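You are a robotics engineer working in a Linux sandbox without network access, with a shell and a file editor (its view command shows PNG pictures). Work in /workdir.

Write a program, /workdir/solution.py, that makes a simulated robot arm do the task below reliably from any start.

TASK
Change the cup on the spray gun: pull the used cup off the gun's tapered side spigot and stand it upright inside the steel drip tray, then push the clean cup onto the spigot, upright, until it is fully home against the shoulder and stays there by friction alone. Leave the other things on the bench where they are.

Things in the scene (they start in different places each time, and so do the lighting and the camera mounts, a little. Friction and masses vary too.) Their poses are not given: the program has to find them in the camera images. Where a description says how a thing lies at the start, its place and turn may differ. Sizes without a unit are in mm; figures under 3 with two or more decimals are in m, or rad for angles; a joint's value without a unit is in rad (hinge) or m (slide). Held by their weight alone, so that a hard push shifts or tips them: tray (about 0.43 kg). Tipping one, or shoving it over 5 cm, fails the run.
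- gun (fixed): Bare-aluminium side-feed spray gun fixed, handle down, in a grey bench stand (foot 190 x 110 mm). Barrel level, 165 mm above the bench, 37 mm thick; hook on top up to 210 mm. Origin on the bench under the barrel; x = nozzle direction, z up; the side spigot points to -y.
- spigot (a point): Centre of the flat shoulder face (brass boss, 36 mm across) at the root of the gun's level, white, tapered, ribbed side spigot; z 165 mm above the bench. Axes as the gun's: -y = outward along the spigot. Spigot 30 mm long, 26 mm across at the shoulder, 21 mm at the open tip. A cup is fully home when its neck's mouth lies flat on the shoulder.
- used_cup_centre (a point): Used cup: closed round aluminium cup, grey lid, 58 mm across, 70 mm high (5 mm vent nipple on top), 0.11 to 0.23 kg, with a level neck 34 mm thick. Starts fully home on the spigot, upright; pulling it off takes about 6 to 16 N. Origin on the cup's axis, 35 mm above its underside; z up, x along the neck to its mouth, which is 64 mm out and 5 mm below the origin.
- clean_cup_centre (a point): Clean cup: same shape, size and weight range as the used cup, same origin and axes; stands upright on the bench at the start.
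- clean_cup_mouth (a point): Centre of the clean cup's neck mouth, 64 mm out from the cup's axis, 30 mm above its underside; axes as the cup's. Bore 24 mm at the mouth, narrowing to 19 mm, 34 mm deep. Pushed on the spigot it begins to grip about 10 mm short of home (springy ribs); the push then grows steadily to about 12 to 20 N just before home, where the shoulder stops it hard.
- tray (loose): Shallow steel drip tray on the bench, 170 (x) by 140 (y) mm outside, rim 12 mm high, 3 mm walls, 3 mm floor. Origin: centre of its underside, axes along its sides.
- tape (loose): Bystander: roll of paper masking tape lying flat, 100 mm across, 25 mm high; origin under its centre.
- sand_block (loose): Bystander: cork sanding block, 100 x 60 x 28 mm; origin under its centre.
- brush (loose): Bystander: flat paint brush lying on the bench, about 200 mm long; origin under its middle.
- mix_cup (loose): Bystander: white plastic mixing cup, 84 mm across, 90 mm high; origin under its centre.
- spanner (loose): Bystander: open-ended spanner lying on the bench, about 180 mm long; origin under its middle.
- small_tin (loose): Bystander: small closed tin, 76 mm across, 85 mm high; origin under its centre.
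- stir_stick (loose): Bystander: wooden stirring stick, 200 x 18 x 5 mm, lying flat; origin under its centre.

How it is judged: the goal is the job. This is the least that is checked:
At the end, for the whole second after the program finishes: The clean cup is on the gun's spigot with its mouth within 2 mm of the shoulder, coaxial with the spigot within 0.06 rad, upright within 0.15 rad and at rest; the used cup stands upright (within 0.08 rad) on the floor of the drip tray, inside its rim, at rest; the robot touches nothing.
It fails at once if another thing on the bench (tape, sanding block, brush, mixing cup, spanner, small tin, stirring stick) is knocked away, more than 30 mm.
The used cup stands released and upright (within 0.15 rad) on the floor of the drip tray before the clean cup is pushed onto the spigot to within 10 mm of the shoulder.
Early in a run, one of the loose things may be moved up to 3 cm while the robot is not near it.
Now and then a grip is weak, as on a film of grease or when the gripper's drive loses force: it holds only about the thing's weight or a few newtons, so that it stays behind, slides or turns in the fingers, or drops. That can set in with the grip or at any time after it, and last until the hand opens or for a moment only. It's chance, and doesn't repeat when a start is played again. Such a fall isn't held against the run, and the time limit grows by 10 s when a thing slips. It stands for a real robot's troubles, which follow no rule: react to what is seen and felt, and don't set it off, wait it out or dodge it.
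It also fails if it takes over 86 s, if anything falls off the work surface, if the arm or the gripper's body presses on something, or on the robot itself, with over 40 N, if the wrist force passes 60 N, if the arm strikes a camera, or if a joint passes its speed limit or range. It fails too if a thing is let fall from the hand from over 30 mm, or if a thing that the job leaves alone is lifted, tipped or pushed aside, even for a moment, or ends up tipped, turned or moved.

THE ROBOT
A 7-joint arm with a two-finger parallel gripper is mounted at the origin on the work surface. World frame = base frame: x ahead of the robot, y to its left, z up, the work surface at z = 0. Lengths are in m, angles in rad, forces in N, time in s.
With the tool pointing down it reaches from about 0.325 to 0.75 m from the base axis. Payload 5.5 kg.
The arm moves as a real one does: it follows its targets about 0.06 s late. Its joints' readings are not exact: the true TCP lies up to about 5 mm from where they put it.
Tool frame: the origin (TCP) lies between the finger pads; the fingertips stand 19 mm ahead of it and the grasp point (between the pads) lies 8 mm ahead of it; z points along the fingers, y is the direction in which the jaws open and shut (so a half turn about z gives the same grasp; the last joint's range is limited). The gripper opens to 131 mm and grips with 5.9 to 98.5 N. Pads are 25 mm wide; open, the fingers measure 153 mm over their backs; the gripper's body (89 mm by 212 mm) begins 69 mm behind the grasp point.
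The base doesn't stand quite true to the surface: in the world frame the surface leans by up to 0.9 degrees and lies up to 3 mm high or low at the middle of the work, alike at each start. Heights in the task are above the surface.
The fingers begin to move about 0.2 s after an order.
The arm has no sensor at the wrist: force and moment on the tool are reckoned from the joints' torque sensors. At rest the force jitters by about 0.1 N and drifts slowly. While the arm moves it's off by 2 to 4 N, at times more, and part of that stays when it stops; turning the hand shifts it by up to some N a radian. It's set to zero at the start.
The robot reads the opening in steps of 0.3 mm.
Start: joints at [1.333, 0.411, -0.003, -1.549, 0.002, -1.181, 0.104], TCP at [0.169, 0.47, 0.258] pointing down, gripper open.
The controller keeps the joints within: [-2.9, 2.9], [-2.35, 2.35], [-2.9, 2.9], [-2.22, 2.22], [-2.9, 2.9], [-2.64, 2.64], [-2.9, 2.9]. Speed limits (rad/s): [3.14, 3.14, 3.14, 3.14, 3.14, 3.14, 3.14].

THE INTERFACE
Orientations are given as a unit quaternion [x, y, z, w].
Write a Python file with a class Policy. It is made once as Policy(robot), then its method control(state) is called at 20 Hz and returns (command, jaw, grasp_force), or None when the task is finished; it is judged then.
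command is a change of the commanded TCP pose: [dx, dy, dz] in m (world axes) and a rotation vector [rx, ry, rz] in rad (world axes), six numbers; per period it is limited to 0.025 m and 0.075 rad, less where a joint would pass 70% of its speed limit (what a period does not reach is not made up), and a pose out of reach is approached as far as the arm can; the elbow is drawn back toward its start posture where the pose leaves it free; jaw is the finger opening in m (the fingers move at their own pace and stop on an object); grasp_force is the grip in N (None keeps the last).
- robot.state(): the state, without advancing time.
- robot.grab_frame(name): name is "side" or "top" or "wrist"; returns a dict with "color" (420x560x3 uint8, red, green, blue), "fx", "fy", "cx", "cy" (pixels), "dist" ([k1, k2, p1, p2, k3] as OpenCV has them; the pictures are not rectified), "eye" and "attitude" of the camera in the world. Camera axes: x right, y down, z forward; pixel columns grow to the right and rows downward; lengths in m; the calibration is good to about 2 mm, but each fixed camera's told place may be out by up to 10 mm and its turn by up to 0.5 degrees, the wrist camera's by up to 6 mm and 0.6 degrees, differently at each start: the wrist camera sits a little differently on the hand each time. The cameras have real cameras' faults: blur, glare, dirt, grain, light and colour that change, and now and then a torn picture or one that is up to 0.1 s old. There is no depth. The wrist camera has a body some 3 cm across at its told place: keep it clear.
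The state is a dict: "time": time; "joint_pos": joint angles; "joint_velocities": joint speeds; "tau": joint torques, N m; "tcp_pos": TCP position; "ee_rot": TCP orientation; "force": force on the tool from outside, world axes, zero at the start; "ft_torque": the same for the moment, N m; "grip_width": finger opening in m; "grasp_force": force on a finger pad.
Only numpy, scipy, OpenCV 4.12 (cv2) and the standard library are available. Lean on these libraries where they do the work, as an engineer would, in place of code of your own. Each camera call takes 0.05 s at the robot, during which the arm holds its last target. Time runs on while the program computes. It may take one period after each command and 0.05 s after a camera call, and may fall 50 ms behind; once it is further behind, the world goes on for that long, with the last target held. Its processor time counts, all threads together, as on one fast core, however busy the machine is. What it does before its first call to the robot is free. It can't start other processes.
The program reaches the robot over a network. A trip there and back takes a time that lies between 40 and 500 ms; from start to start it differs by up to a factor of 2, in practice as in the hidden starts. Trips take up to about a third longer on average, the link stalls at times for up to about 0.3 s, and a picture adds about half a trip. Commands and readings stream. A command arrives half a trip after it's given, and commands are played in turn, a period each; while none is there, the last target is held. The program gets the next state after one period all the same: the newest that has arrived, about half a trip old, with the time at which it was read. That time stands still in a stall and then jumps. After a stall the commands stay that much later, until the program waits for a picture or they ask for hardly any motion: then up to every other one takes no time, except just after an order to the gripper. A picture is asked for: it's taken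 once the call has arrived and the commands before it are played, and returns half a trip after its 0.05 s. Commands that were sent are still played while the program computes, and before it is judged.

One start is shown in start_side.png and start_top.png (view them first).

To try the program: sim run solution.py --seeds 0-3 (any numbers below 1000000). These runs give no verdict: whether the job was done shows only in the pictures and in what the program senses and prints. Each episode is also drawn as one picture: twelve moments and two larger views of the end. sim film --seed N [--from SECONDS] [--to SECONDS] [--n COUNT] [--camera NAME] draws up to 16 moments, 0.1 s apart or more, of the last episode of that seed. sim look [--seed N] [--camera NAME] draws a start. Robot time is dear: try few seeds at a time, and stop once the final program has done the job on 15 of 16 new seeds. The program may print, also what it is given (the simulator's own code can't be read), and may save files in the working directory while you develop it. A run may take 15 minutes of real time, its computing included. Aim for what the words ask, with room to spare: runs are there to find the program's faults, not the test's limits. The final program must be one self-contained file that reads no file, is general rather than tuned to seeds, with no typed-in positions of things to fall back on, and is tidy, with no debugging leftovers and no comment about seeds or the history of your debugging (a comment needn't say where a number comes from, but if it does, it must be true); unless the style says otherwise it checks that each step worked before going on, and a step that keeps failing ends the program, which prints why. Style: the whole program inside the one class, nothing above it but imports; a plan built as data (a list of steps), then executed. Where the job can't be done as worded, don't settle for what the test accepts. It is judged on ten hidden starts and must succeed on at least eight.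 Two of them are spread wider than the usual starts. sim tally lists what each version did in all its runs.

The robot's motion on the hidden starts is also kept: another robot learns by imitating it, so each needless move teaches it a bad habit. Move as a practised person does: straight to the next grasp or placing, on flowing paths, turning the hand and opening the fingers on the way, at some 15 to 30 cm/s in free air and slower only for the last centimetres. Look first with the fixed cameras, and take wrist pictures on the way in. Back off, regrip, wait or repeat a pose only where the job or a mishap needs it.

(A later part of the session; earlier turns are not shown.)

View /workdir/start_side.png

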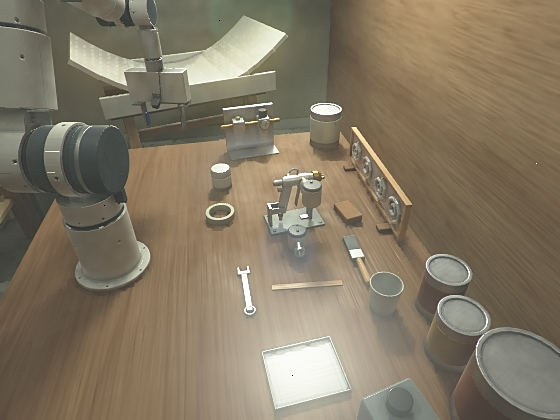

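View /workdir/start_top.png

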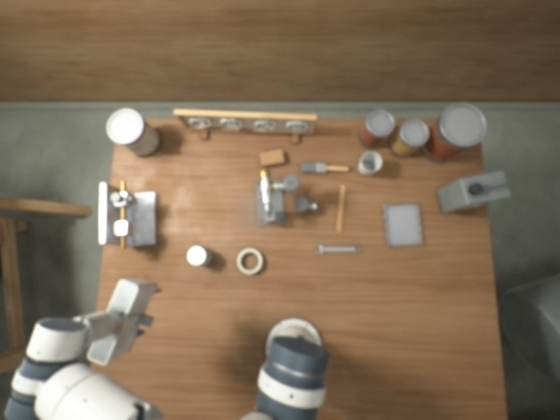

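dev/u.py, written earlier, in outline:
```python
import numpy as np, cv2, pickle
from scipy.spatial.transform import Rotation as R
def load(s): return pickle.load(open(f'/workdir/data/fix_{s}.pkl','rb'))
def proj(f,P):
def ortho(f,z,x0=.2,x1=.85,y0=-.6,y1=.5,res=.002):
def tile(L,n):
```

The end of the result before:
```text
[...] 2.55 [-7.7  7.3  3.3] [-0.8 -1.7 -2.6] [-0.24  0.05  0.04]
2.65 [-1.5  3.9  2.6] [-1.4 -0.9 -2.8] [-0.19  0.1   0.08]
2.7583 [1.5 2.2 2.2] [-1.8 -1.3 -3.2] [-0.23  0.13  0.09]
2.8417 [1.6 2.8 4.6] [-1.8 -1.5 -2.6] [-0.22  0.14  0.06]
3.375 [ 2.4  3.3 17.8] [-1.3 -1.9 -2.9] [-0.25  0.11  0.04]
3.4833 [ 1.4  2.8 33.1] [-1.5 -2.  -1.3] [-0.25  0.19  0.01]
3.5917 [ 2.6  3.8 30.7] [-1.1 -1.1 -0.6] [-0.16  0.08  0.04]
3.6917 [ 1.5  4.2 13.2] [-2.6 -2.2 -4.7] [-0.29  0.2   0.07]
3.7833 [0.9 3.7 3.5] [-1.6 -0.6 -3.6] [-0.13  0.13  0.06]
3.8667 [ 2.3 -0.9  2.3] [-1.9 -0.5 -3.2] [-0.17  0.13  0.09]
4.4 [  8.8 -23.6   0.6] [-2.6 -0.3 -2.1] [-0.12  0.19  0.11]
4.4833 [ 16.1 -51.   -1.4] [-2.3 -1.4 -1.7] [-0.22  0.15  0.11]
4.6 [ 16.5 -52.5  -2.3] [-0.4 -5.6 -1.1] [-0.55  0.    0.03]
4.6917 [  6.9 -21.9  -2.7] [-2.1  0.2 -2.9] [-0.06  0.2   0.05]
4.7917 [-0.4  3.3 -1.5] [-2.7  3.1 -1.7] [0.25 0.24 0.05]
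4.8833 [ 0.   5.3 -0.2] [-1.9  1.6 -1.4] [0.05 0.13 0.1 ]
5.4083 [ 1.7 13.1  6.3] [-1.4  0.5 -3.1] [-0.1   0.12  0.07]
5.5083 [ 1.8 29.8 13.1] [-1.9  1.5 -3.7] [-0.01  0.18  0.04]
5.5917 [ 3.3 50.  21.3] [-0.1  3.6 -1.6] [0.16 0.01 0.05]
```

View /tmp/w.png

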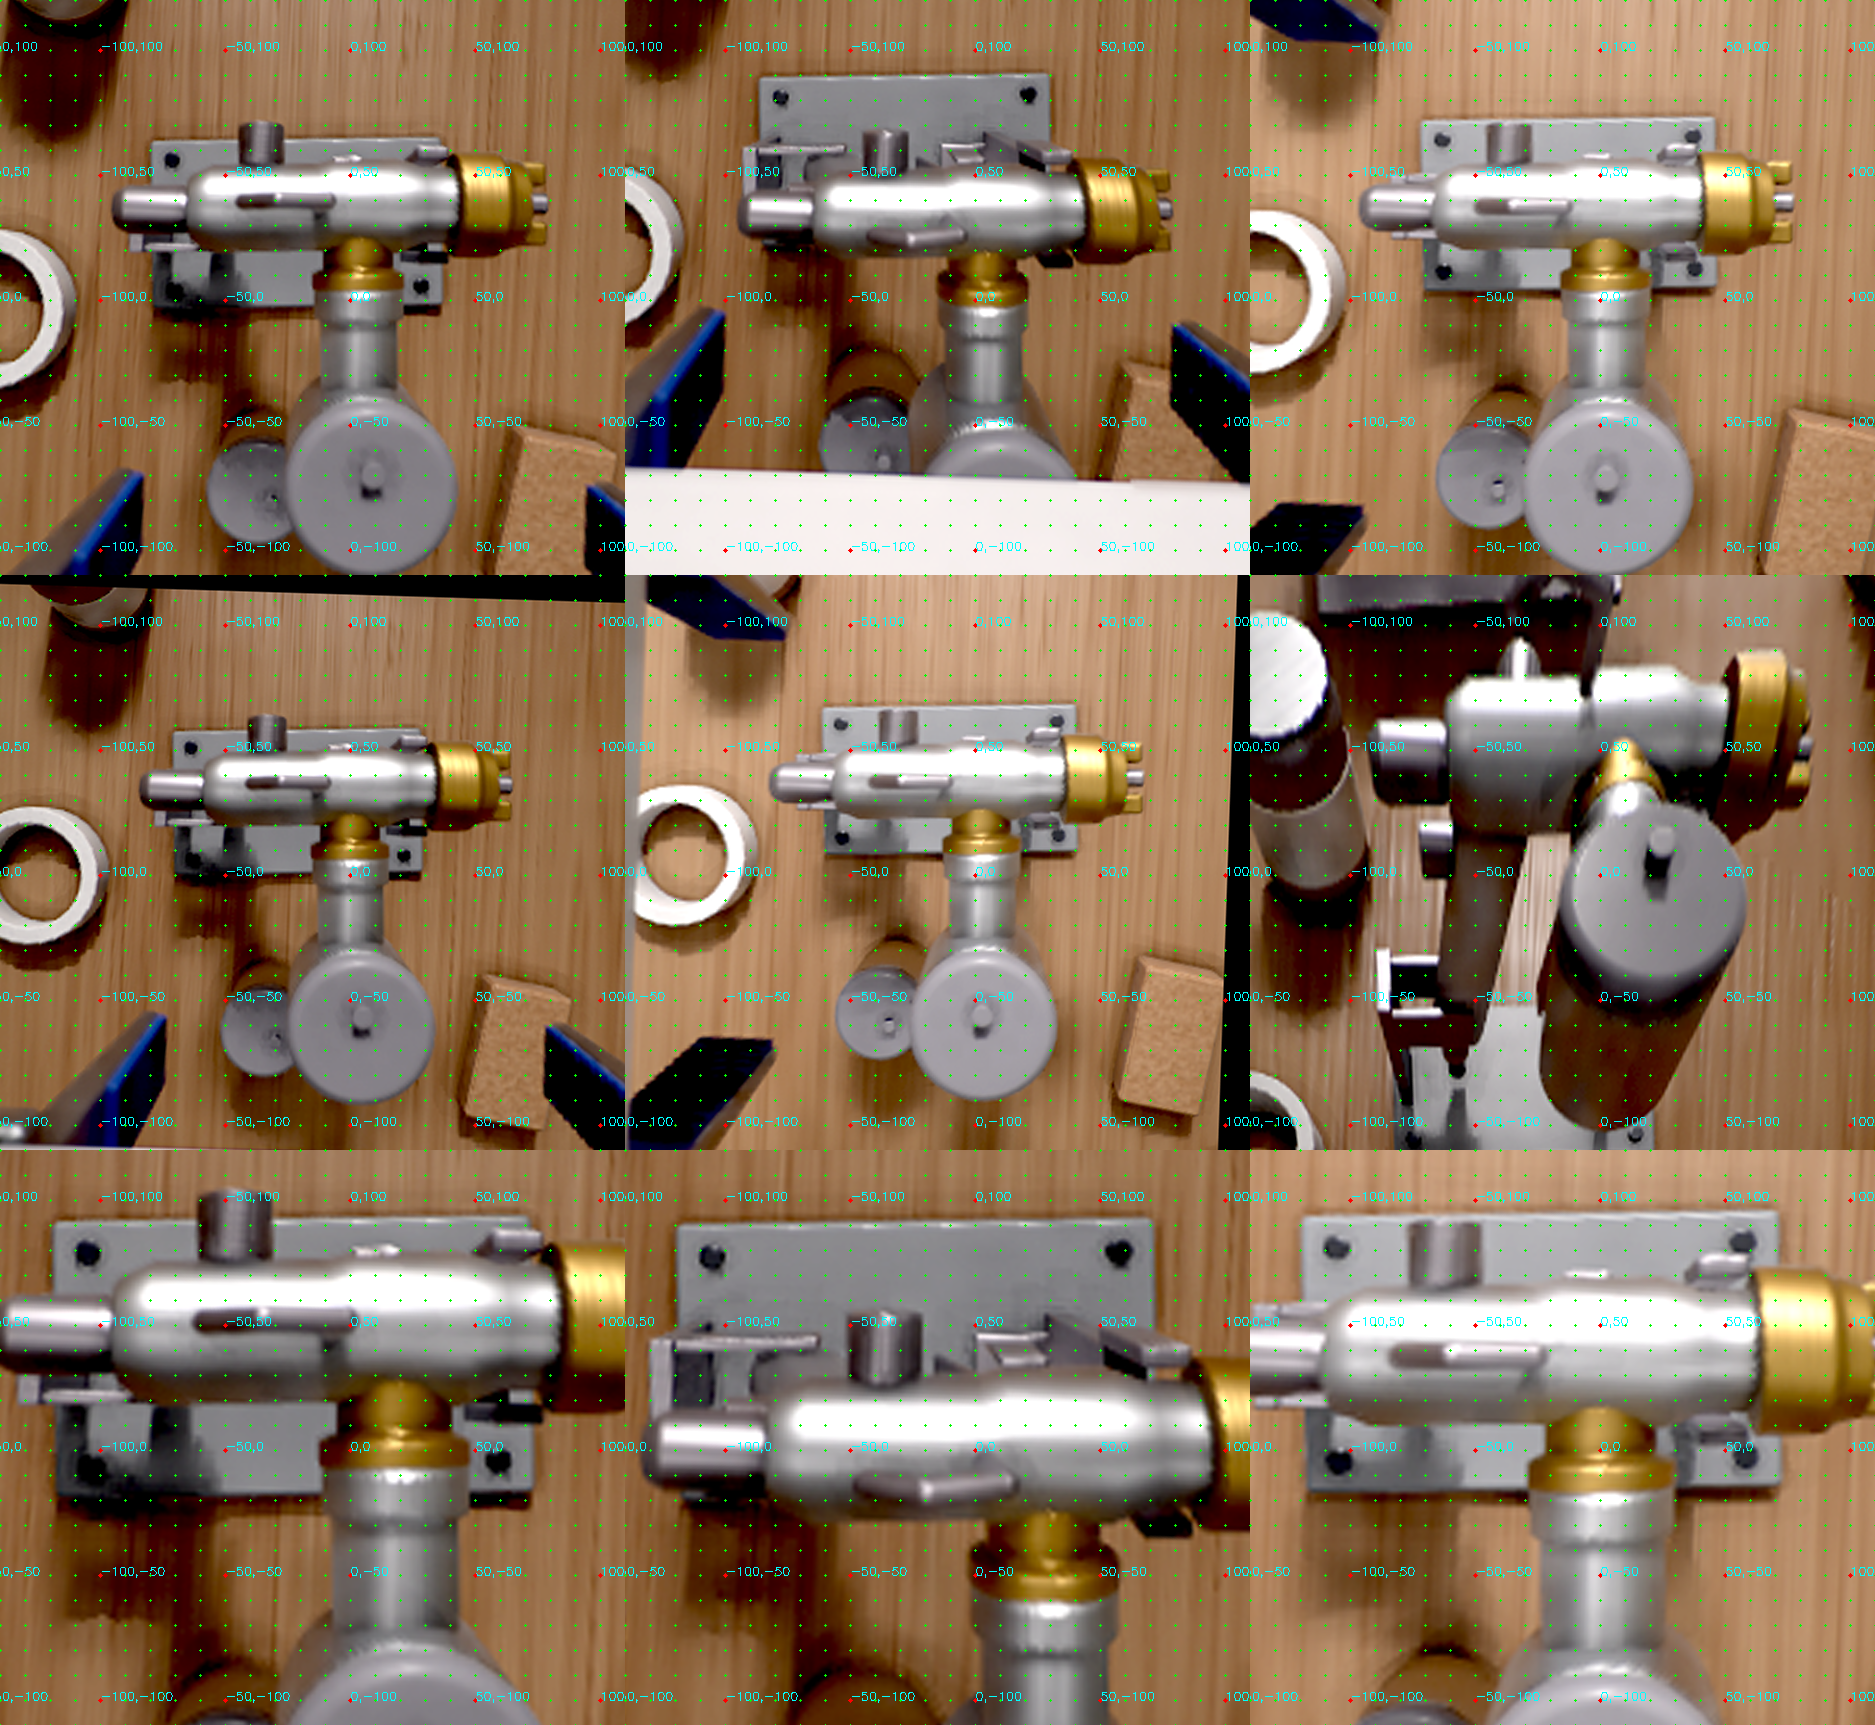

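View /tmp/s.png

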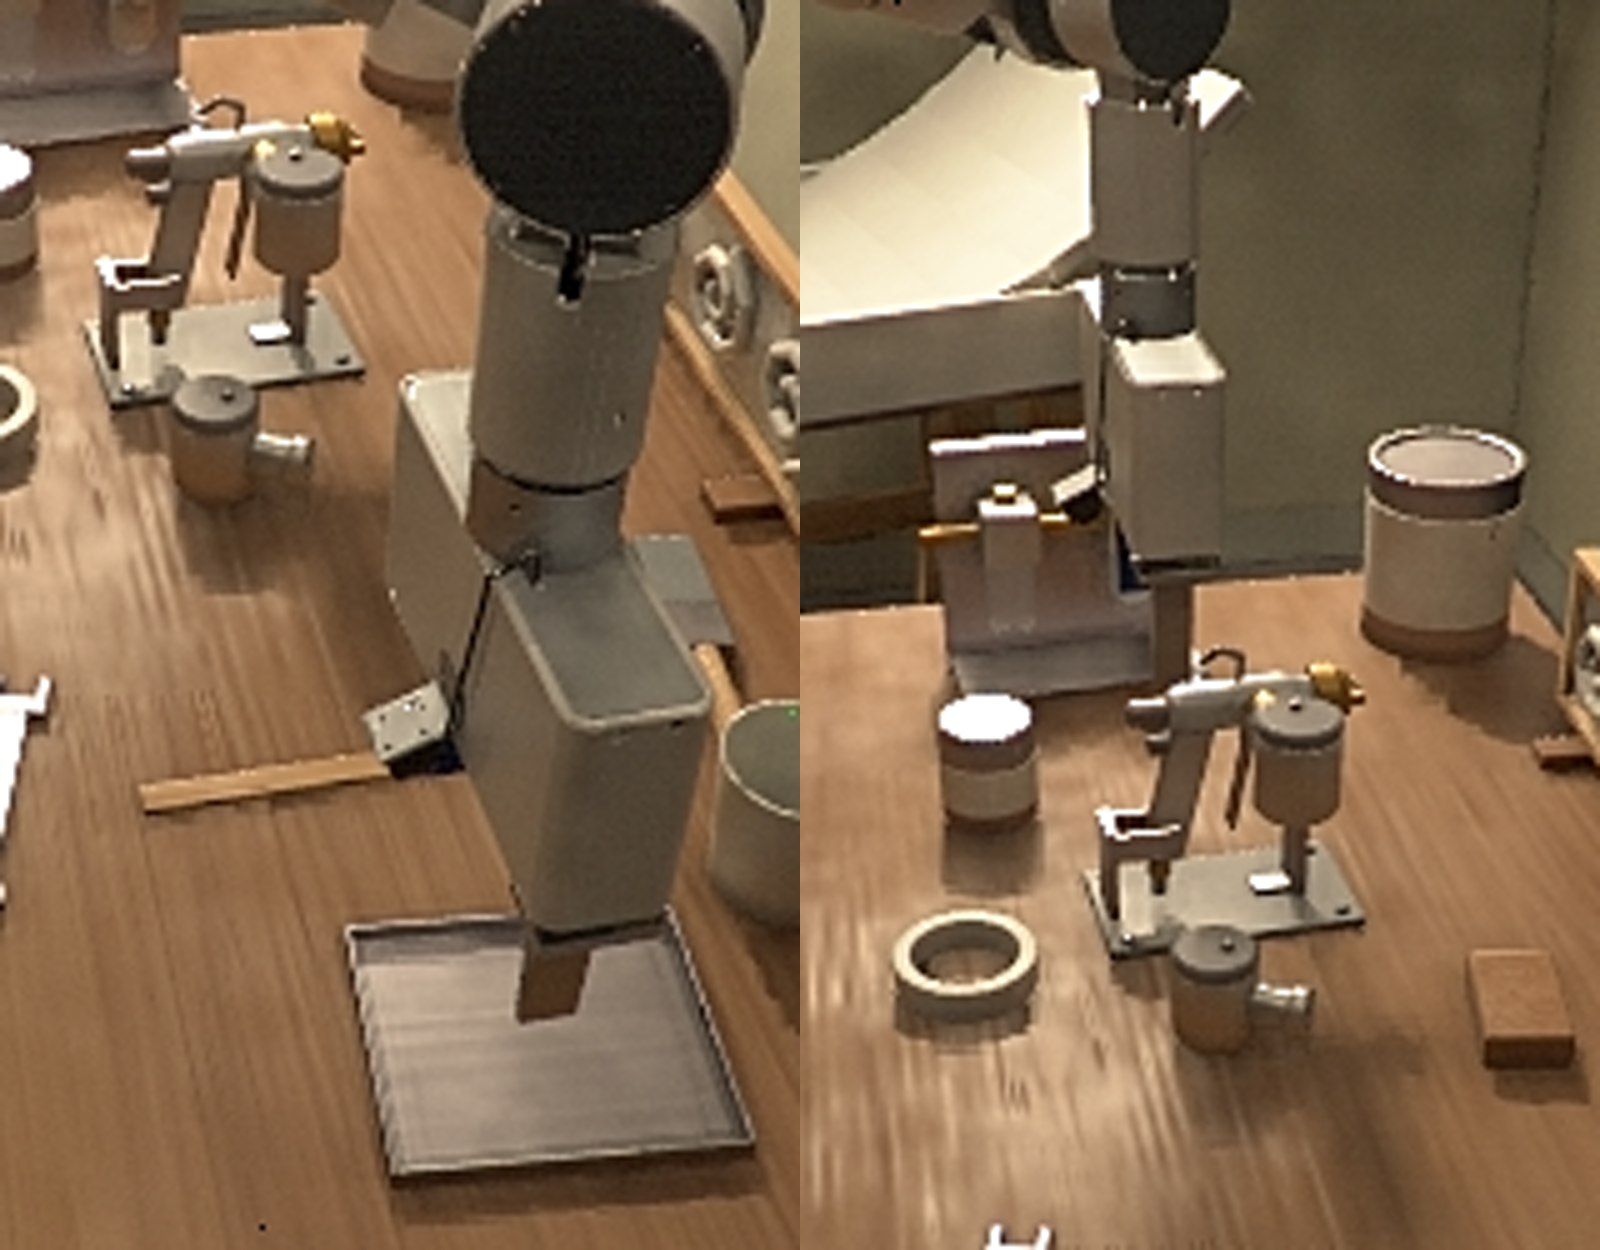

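```bash
cd /workdir/dev; cat > per.py <<'E'
import cv2
import numpy as np
from scipy import ndimage
from scipy.spatial.transform import Rotation


class Policy:
    # ------------------------------------------------------------ geometry
    @staticmethod
    def pose(position=(0, 0, 0), rotvec=(0, 0, 0)):
        T = np.eye(4)
        T[:3, :3] = Rotation.from_rotvec(rotvec).as_matrix()
        T[:3, 3] = position
        return T

    @staticmethod
    def apply(T, points):
        return np.asarray(points) @ T[:3, :3].T + T[:3, 3]

    @staticmethod
    def heading(T):
        return np.arctan2(T[1, 0], T[0, 0])

    def prepare(self, frame):
        rgb = np.log(frame["color"].astype(np.float32) + 12)
        red, green, blue = cv2.split(rgb)
        frame["channels"] = cv2.merge([0.6 * green, red - blue, green - 0.5 * (red + blue)])
        frame["pose"] = self.pose(frame["eye"], Rotation.from_quat(frame["attitude"]).as_rotvec())
        return frame

    def project(self, view, points):
        local = self.apply(np.linalg.inv(view["pose"]), points)
        depth = np.maximum(local[..., 2], 1e-3)
        x, y = local[..., 0] / depth, local[..., 1] / depth
        k1, k2, p1, p2, k3 = view["dist"]
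        r2 = np.minimum(x * x + y * y, 2.0)
        radial = 1 + r2 * (k1 + r2 * (k2 + r2 * k3))
        u = x * radial + 2 * p1 * x * y + p2 * (r2 + 2 * x * x)
        v = y * radial + 2 * p2 * x * y + p1 * (r2 + 2 * y * y)
        return np.stack([view["fx"] * u + view["cx"], view["fy"] * v + view["cy"]], -1)

    @staticmethod
    def sample(image, pixels, mode=cv2.INTER_LINEAR):
        return cv2.remap(image, pixels.astype(np.float32), None, mode, borderMode=cv2.BORDER_REPLICATE)

    # ------------------------------------------------------------ coarse search
    EDGE, GREY, BRASS, BINS = 0, 12, 13, 12

    def make_templates(self):
        """Rows of (x, y, z, direction, cue, weight) that say what a thing looks like."""
        def line(a, b, z, count, cue, weight):
            xy = np.linspace(a, b, 2 * count + 1)[1::2] / 1000
            return [(*p, z / 1000, np.arctan2(b[1] - a[1], b[0] - a[0]), cue, weight / count) for p in xy]

        def box(x0, x1, y0, y1, z, count, cue, weight):
            corners = [(x0, y0), (x1, y0), (x1, y1), (x0, y1)]
            return sum((line(corners[i - 1], corners[i], z, count, cue, weight / 4) for i in range(4)), [])

        def ring(radius, z, count, cue, weight, gap=0.0):
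            angles = np.linspace(gap, 2 * np.pi - gap, 2 * count + 1)[1::2]
            return [(radius * np.cos(a) / 1000, radius * np.sin(a) / 1000, z / 1000, a + np.pi / 2, cue,
                     weight / count) for a in angles]

        edge, grey, brass = self.EDGE, self.GREY, self.BRASS
        lid = ring(29, 36, 20, edge, 1.5) + ring(17, 36, 8, grey, 1.0)
        cup = (lid + ring(42, 36, 12, grey, -1.0, gap=0.9) + box(42, 58, -6, 6, 0, 2, grey, 0.5)
               + line((80, -15), (80, 15), 0, 3, grey, -0.15) + line((64, -14), (64, 14), 0, 3, edge, 0.15))
        gun = (lid + line((35, 0), (60, 0), 0, 3, grey, 0.3) + line((99, -30), (99, 85), 0, 6, grey, 0.6)
               + box(91, 107, -60, -46, 0, 1, brass, 0.7) + box(44, 154, -68, 122, -159, 7, edge, 2.0)
               + box(56, 142, -56, 110, -159, 4, grey, 1.0) + box(28, 170, -84, 138, -159, 4, grey, -1.5))
        for side in (-1, 1):
            cup += line((36, 16 * side), (64, 16 * side), 0, 4, edge, 0.25)
            cup += line((45, 29 * side), (70, 29 * side), 0, 3, grey, -0.15)
            gun += line((99 + 18 * side, -55), (99 + 18 * side, 65), 0, 6, edge, 0.4)
        tray = (box(-85, 85, -70, 70, 10, 8, edge, 2.0) + box(-72, 72, -57, 57, 10, 4, grey, 1.0)
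                + box(-35, 35, -30, 30, 10, 2, grey, 0.5) + box(-100, 100, -85, 85, 10, 4, grey, -1.2))
        templates = {"cup": np.array(cup), "gun": np.array(gun), "tray": np.array(tray)}
        for rows in templates.values():
            rows[:, 5] /= rows[rows[:, 5] > 0, 5].sum()
        return templates

    def cue_maps(self, view, xs, ys, z):
        """Edge, greyness and brass maps of a picture laid onto the level plane at height z."""
        grid = np.stack(np.meshgrid(xs, ys, [z], indexing="ij"), -1)[:, :, 0]
        pixels = self.project(view, grid)
        flat = cv2.GaussianBlur(self.sample(view["channels"], pixels), (0, 0), 0.6)
        gx, gy = (cv2.Sobel(flat, cv2.CV_32F, *d, scale=1 / 8) for d in ((0, 1), (1, 0)))
        total = np.ones(3, np.float32)
        power = (gx * gx + gy * gy) @ total + 1e-9
        cos2, sin2 = (gy * gy - gx * gx) @ total / power, -2 * (gx * gy) @ total / power
        strength = power / (power + 0.025 ** 2)
        maps = [strength * np.maximum(cos2 * float(np.cos(a)) + sin2 * float(np.sin(a)), 0) ** 2
                for a in np.arange(self.BINS) * 2 * np.pi / self.BINS]
        warmth, yellow = view["wood"]
        maps.append(np.clip((0.85 - flat[..., 1] / warmth) / 0.4, 0, 1))
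        maps.append(np.clip((flat[..., 2] - yellow - 0.03) / 0.08, 0, 1) * (flat[..., 1] > 0.7 * warmth))
        return maps

    def score_volume(self, view, name, low, shape, step, z, yaws):
        rows = self.templates[name]
        pad = int(np.hypot(rows[:, 0], rows[:, 1]).max() / step) + 2
        xs, ys = (low[i] + step * np.arange(-pad, shape[i] + pad) for i in (0, 1))
        maps = {h: self.cue_maps(view, xs, ys, z + h) for h in set(rows[:, 2])}
        volume = np.zeros((len(yaws), *shape), np.float32)
        for score, yaw in zip(volume, yaws):
            turned = (rows[:, 0] + 1j * rows[:, 1]) * np.exp(1j * yaw) / step
            bins = np.round((rows[:, 3] + yaw) / np.pi * self.BINS) % self.BINS
            cells = np.round([turned.real + pad, turned.imag + pad, np.where(rows[:, 4] == self.EDGE, bins, rows[:, 4])])
            for (i, j, cue), h, weight in zip(cells.T.astype(int).tolist(), rows[:, 2], rows[:, 5]):
                cv2.scaleAdd(maps[h][cue][i:i + shape[0], j:j + shape[1]], weight, score, score)
        return volume

    def search(self, views, name, centre, half, z, step, avoid=()):
        low = np.subtract(centre[:2], half)
        shape = tuple((2 * np.broadcast_to(half, 2) / step).astype(int) + 1)
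        yaws = np.arange(*{"cup": (0, 360, 15), "gun": (0, 360, 7.5), "tray": (0, 180, 7.5)}[name]) * np.pi / 180
        volumes = [self.score_volume(view, name, low, shape, step, z, yaws) for view in views]
        slack = round(0.012 / step) if len(views) > 1 else 0
        kernel = np.ones((2 * slack + 1,) * 2, np.uint8)
        joint = sum(np.array([cv2.dilate(s, kernel) for s in volume]) for volume in volumes) / len(views)
        cells = low + step * np.moveaxis(np.indices(shape), 0, -1)
        for place, radius in avoid:
            joint[:, np.linalg.norm(cells - place[:2], axis=-1) < radius] = -1
        k, i, j = np.unravel_index(joint.argmax(), joint.shape)
        near = np.s_[max(i - slack, 0):i + slack + 1, max(j - slack, 0):j + slack + 1]
        xy = np.mean([cells[near].reshape(-1, 2)[volume[k][near].argmax()] for volume in volumes], axis=0)
        self.second = joint[:, np.linalg.norm(cells - xy, axis=-1) > .06].max()
        self.secyaw = joint[np.cos(yaws-yaws[k])<.7][:,i,j].max()
        return self.pose((*xy, z), (0, 0, yaws[k])), joint[k, i, j]
E
cat > t1.py <<'E'
from u import *
import time
from per import Policy
cv2.setNumThreads(1)
P=Policy(); P.templates=P.make_templates()
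out=[]
for s in range(20):
    d=load(s); t=time.process_time(); V=[P.prepare(d[n]) for n in('top','side')]
    for v in V:
        g=np.stack(np.meshgrid(np.linspace(.3,.7,20),np.linspace(-.4,.4,30),[0]),-1)[:,:,0]
        v['wood']=np.median(P.sample(v['channels'],P.project(v,g)).reshape(-1,3),0)[1:]
    im=ortho(d['top'],0,res=.0025); av=[]; msg=''
    for n,z in (('gun',.165),('tray',0),('cup',.03)):
        T,sc=P.search(V,n,(.5,0),(.28,.56),z,.004,av)
        msg+=f' | {n} {T[:2,3].round(3)} {P.heading(T):.2f} {sc:.2f}/{P.second:.2f}/{P.secyaw:.2f}'
        av.append((P.apply(T,(.099,.027,0)),.085) if n=='gun' else (T[:3,3],.08))
        r=P.templates[n]; W=P.apply(T,r[r[:,4]==0,:3]); e=d['top']['eye']; W=e+(W-e)*(e[2]/(e[2]-W[:,2]))[:,None]
        for w in W: cv2.circle(im,(int((.5-w[1])/.0025),int((.85-w[0])/.0025)),1,{'gun':(0,0,255),'tray':(255,0,0),'cup':(0,255,0)}[n],-1)
    print(s,msg,round(time.process_time()-t,2)); out.append(im)
cv2.imwrite('/tmp/t.png',tile(out,4))
E
OPENBLAS_NUM_THREADS=1 python3 t1.py
```

View /tmp/t.png

```text
0  | gun [0.492 0.102] 1.31 0.60/0.48/0.35 | tray [ 0.592 -0.232] 0.13 0.87/0.44/0.79 | cup [ 0.726 -0.094] 1.31 0.61/0.60/0.49 0.35
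1  | gun [0.644 0.26 ] 1.83 0.64/0.45/0.36 | tray [ 0.608 -0.092] 0.26 0.92/0.46/0.58 | cup [ 0.448 -0.292] 2.36 0.78/0.60/0.59 0.28
2  | gun [0.55  0.242] 1.31 0.68/0.45/0.33 | tray [ 0.588 -0.018] 0.13 0.85/0.42/0.67 | cup [ 0.424 -0.214] -1.57 0.81/0.57/0.64 0.27
3  | gun [0.586 0.142] 1.57 0.65/0.40/0.33 | tray [ 0.596 -0.376] 3.01 0.87/0.43/0.83 | cup [0.542 0.086] -0.26 0.70/0.59/0.56 0.26
4  | gun [0.542 0.22 ] 1.31 0.58/0.40/0.39 | tray [0.554 0.08 ] 2.88 0.77/0.42/0.66 | cup [ 0.646 -0.192] 1.31 0.71/0.56/0.54 0.33
5  | gun [0.64  0.208] 1.44 0.62/0.50/0.34 | tray [ 0.61  -0.366] 2.88 0.85/0.41/0.64 | cup [0.486 0.024] -1.57 0.79/0.53/0.62 0.31
6  | gun [0.508 0.116] 1.44 0.69/0.46/0.34 | tray [ 0.648 -0.284] 0.00 0.90/0.43/0.83 | cup [ 0.564 -0.014] 2.09 0.63/0.56/0.45 0.32
7  | gun [0.504 0.156] 1.31 0.70/0.44/0.32 | tray [ 0.474 -0.256] 2.88 0.92/0.49/0.73 | cup [ 0.624 -0.096] 1.83 0.71/0.59/0.55 0.24
8  | gun [0.618 0.22 ] 1.83 0.67/0.44/0.35 | tray [ 0.47  -0.122] 3.01 0.90/0.44/0.83 | cup [ 0.53 -0.38] -2.09 0.80/0.58/0.58 0.23
9  | gun [0.588 0.232] 1.83 0.60/0.47/0.32 | tray [ 0.61  -0.008] 0.26 0.80/0.41/0.55 | cup [ 0.48  -0.236] -0.26 0.78/0.58/0.57 0.21
10  | gun [0.556 0.138] 1.31 0.72/0.43/0.33 | tray [ 0.448 -0.332] 0.26 0.90/0.43/0.63 | cup [ 0.614 -0.092] -2.09 0.81/0.60/0.62 0.23
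11  | gun [0.62  0.038] 1.31 0.67/0.46/0.35 | tray [ 0.494 -0.45 ] 0.00 0.88/0.42/0.82 | cup [ 0.572 -0.106] 2.88 0.74/0.47/0.57 0.23
12  | gun [0.612 0.088] 1.31 0.68/0.46/0.34 | tray [ 0.53  -0.338] 0.26 0.88/0.43/0.64 | cup [0.546 0.046] 1.83 0.69/0.59/0.54 0.24
13  | gun [0.53  0.252] 1.44 0.63/0.43/0.34 | tray [ 0.518 -0.016] 0.00 0.81/0.41/0.74 | cup [ 0.494 -0.154] -1.05 0.60/0.60/0.43 0.23
14  | gun [0.528 0.242] 1.83 0.68/0.44/0.33 | tray [0.448 0.072] 0.00 0.89/0.44/0.84 | cup [ 0.562 -0.146] -2.36 0.80/0.61/0.57 0.24
15  | gun [0.47 0.22] 1.31 0.64/0.45/0.36 | tray [ 0.46  -0.314] 0.26 0.92/0.45/0.59 | cup [ 0.466 -0.112] 1.57 0.75/0.62/0.55 0.24
16  | gun [0.478 0.048] 1.44 0.70/0.46/0.47 | tray [ 0.53  -0.026] 0.00 0.84/0.40/0.80 | cup [ 0.57 -0.25] -2.09 0.77/0.58/0.59 0.25
17  | gun [0.528 0.05 ] 1.44 0.66/0.45/0.31 | tray [ 0.492 -0.292] 0.00 0.90/0.43/0.83 | cup [ 0.744 -0.06 ] 1.05 0.60/0.55/0.46 0.24
18  | gun [0.612 0.224] 1.31 0.64/0.52/0.33 | tray [ 0.548 -0.308] 2.88 0.93/0.45/0.68 | cup [0.596 0.068] -2.88 0.79/0.49/0.61 0.25
19  | gun [0.46  0.242] 1.31 0.67/0.44/0.38 | tray [ 0.582 -0.406] 0.00 0.91/0.45/0.86 | cup [ 0.63  -0.086] 1.31 0.71/0.51/0.54 0.23
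```

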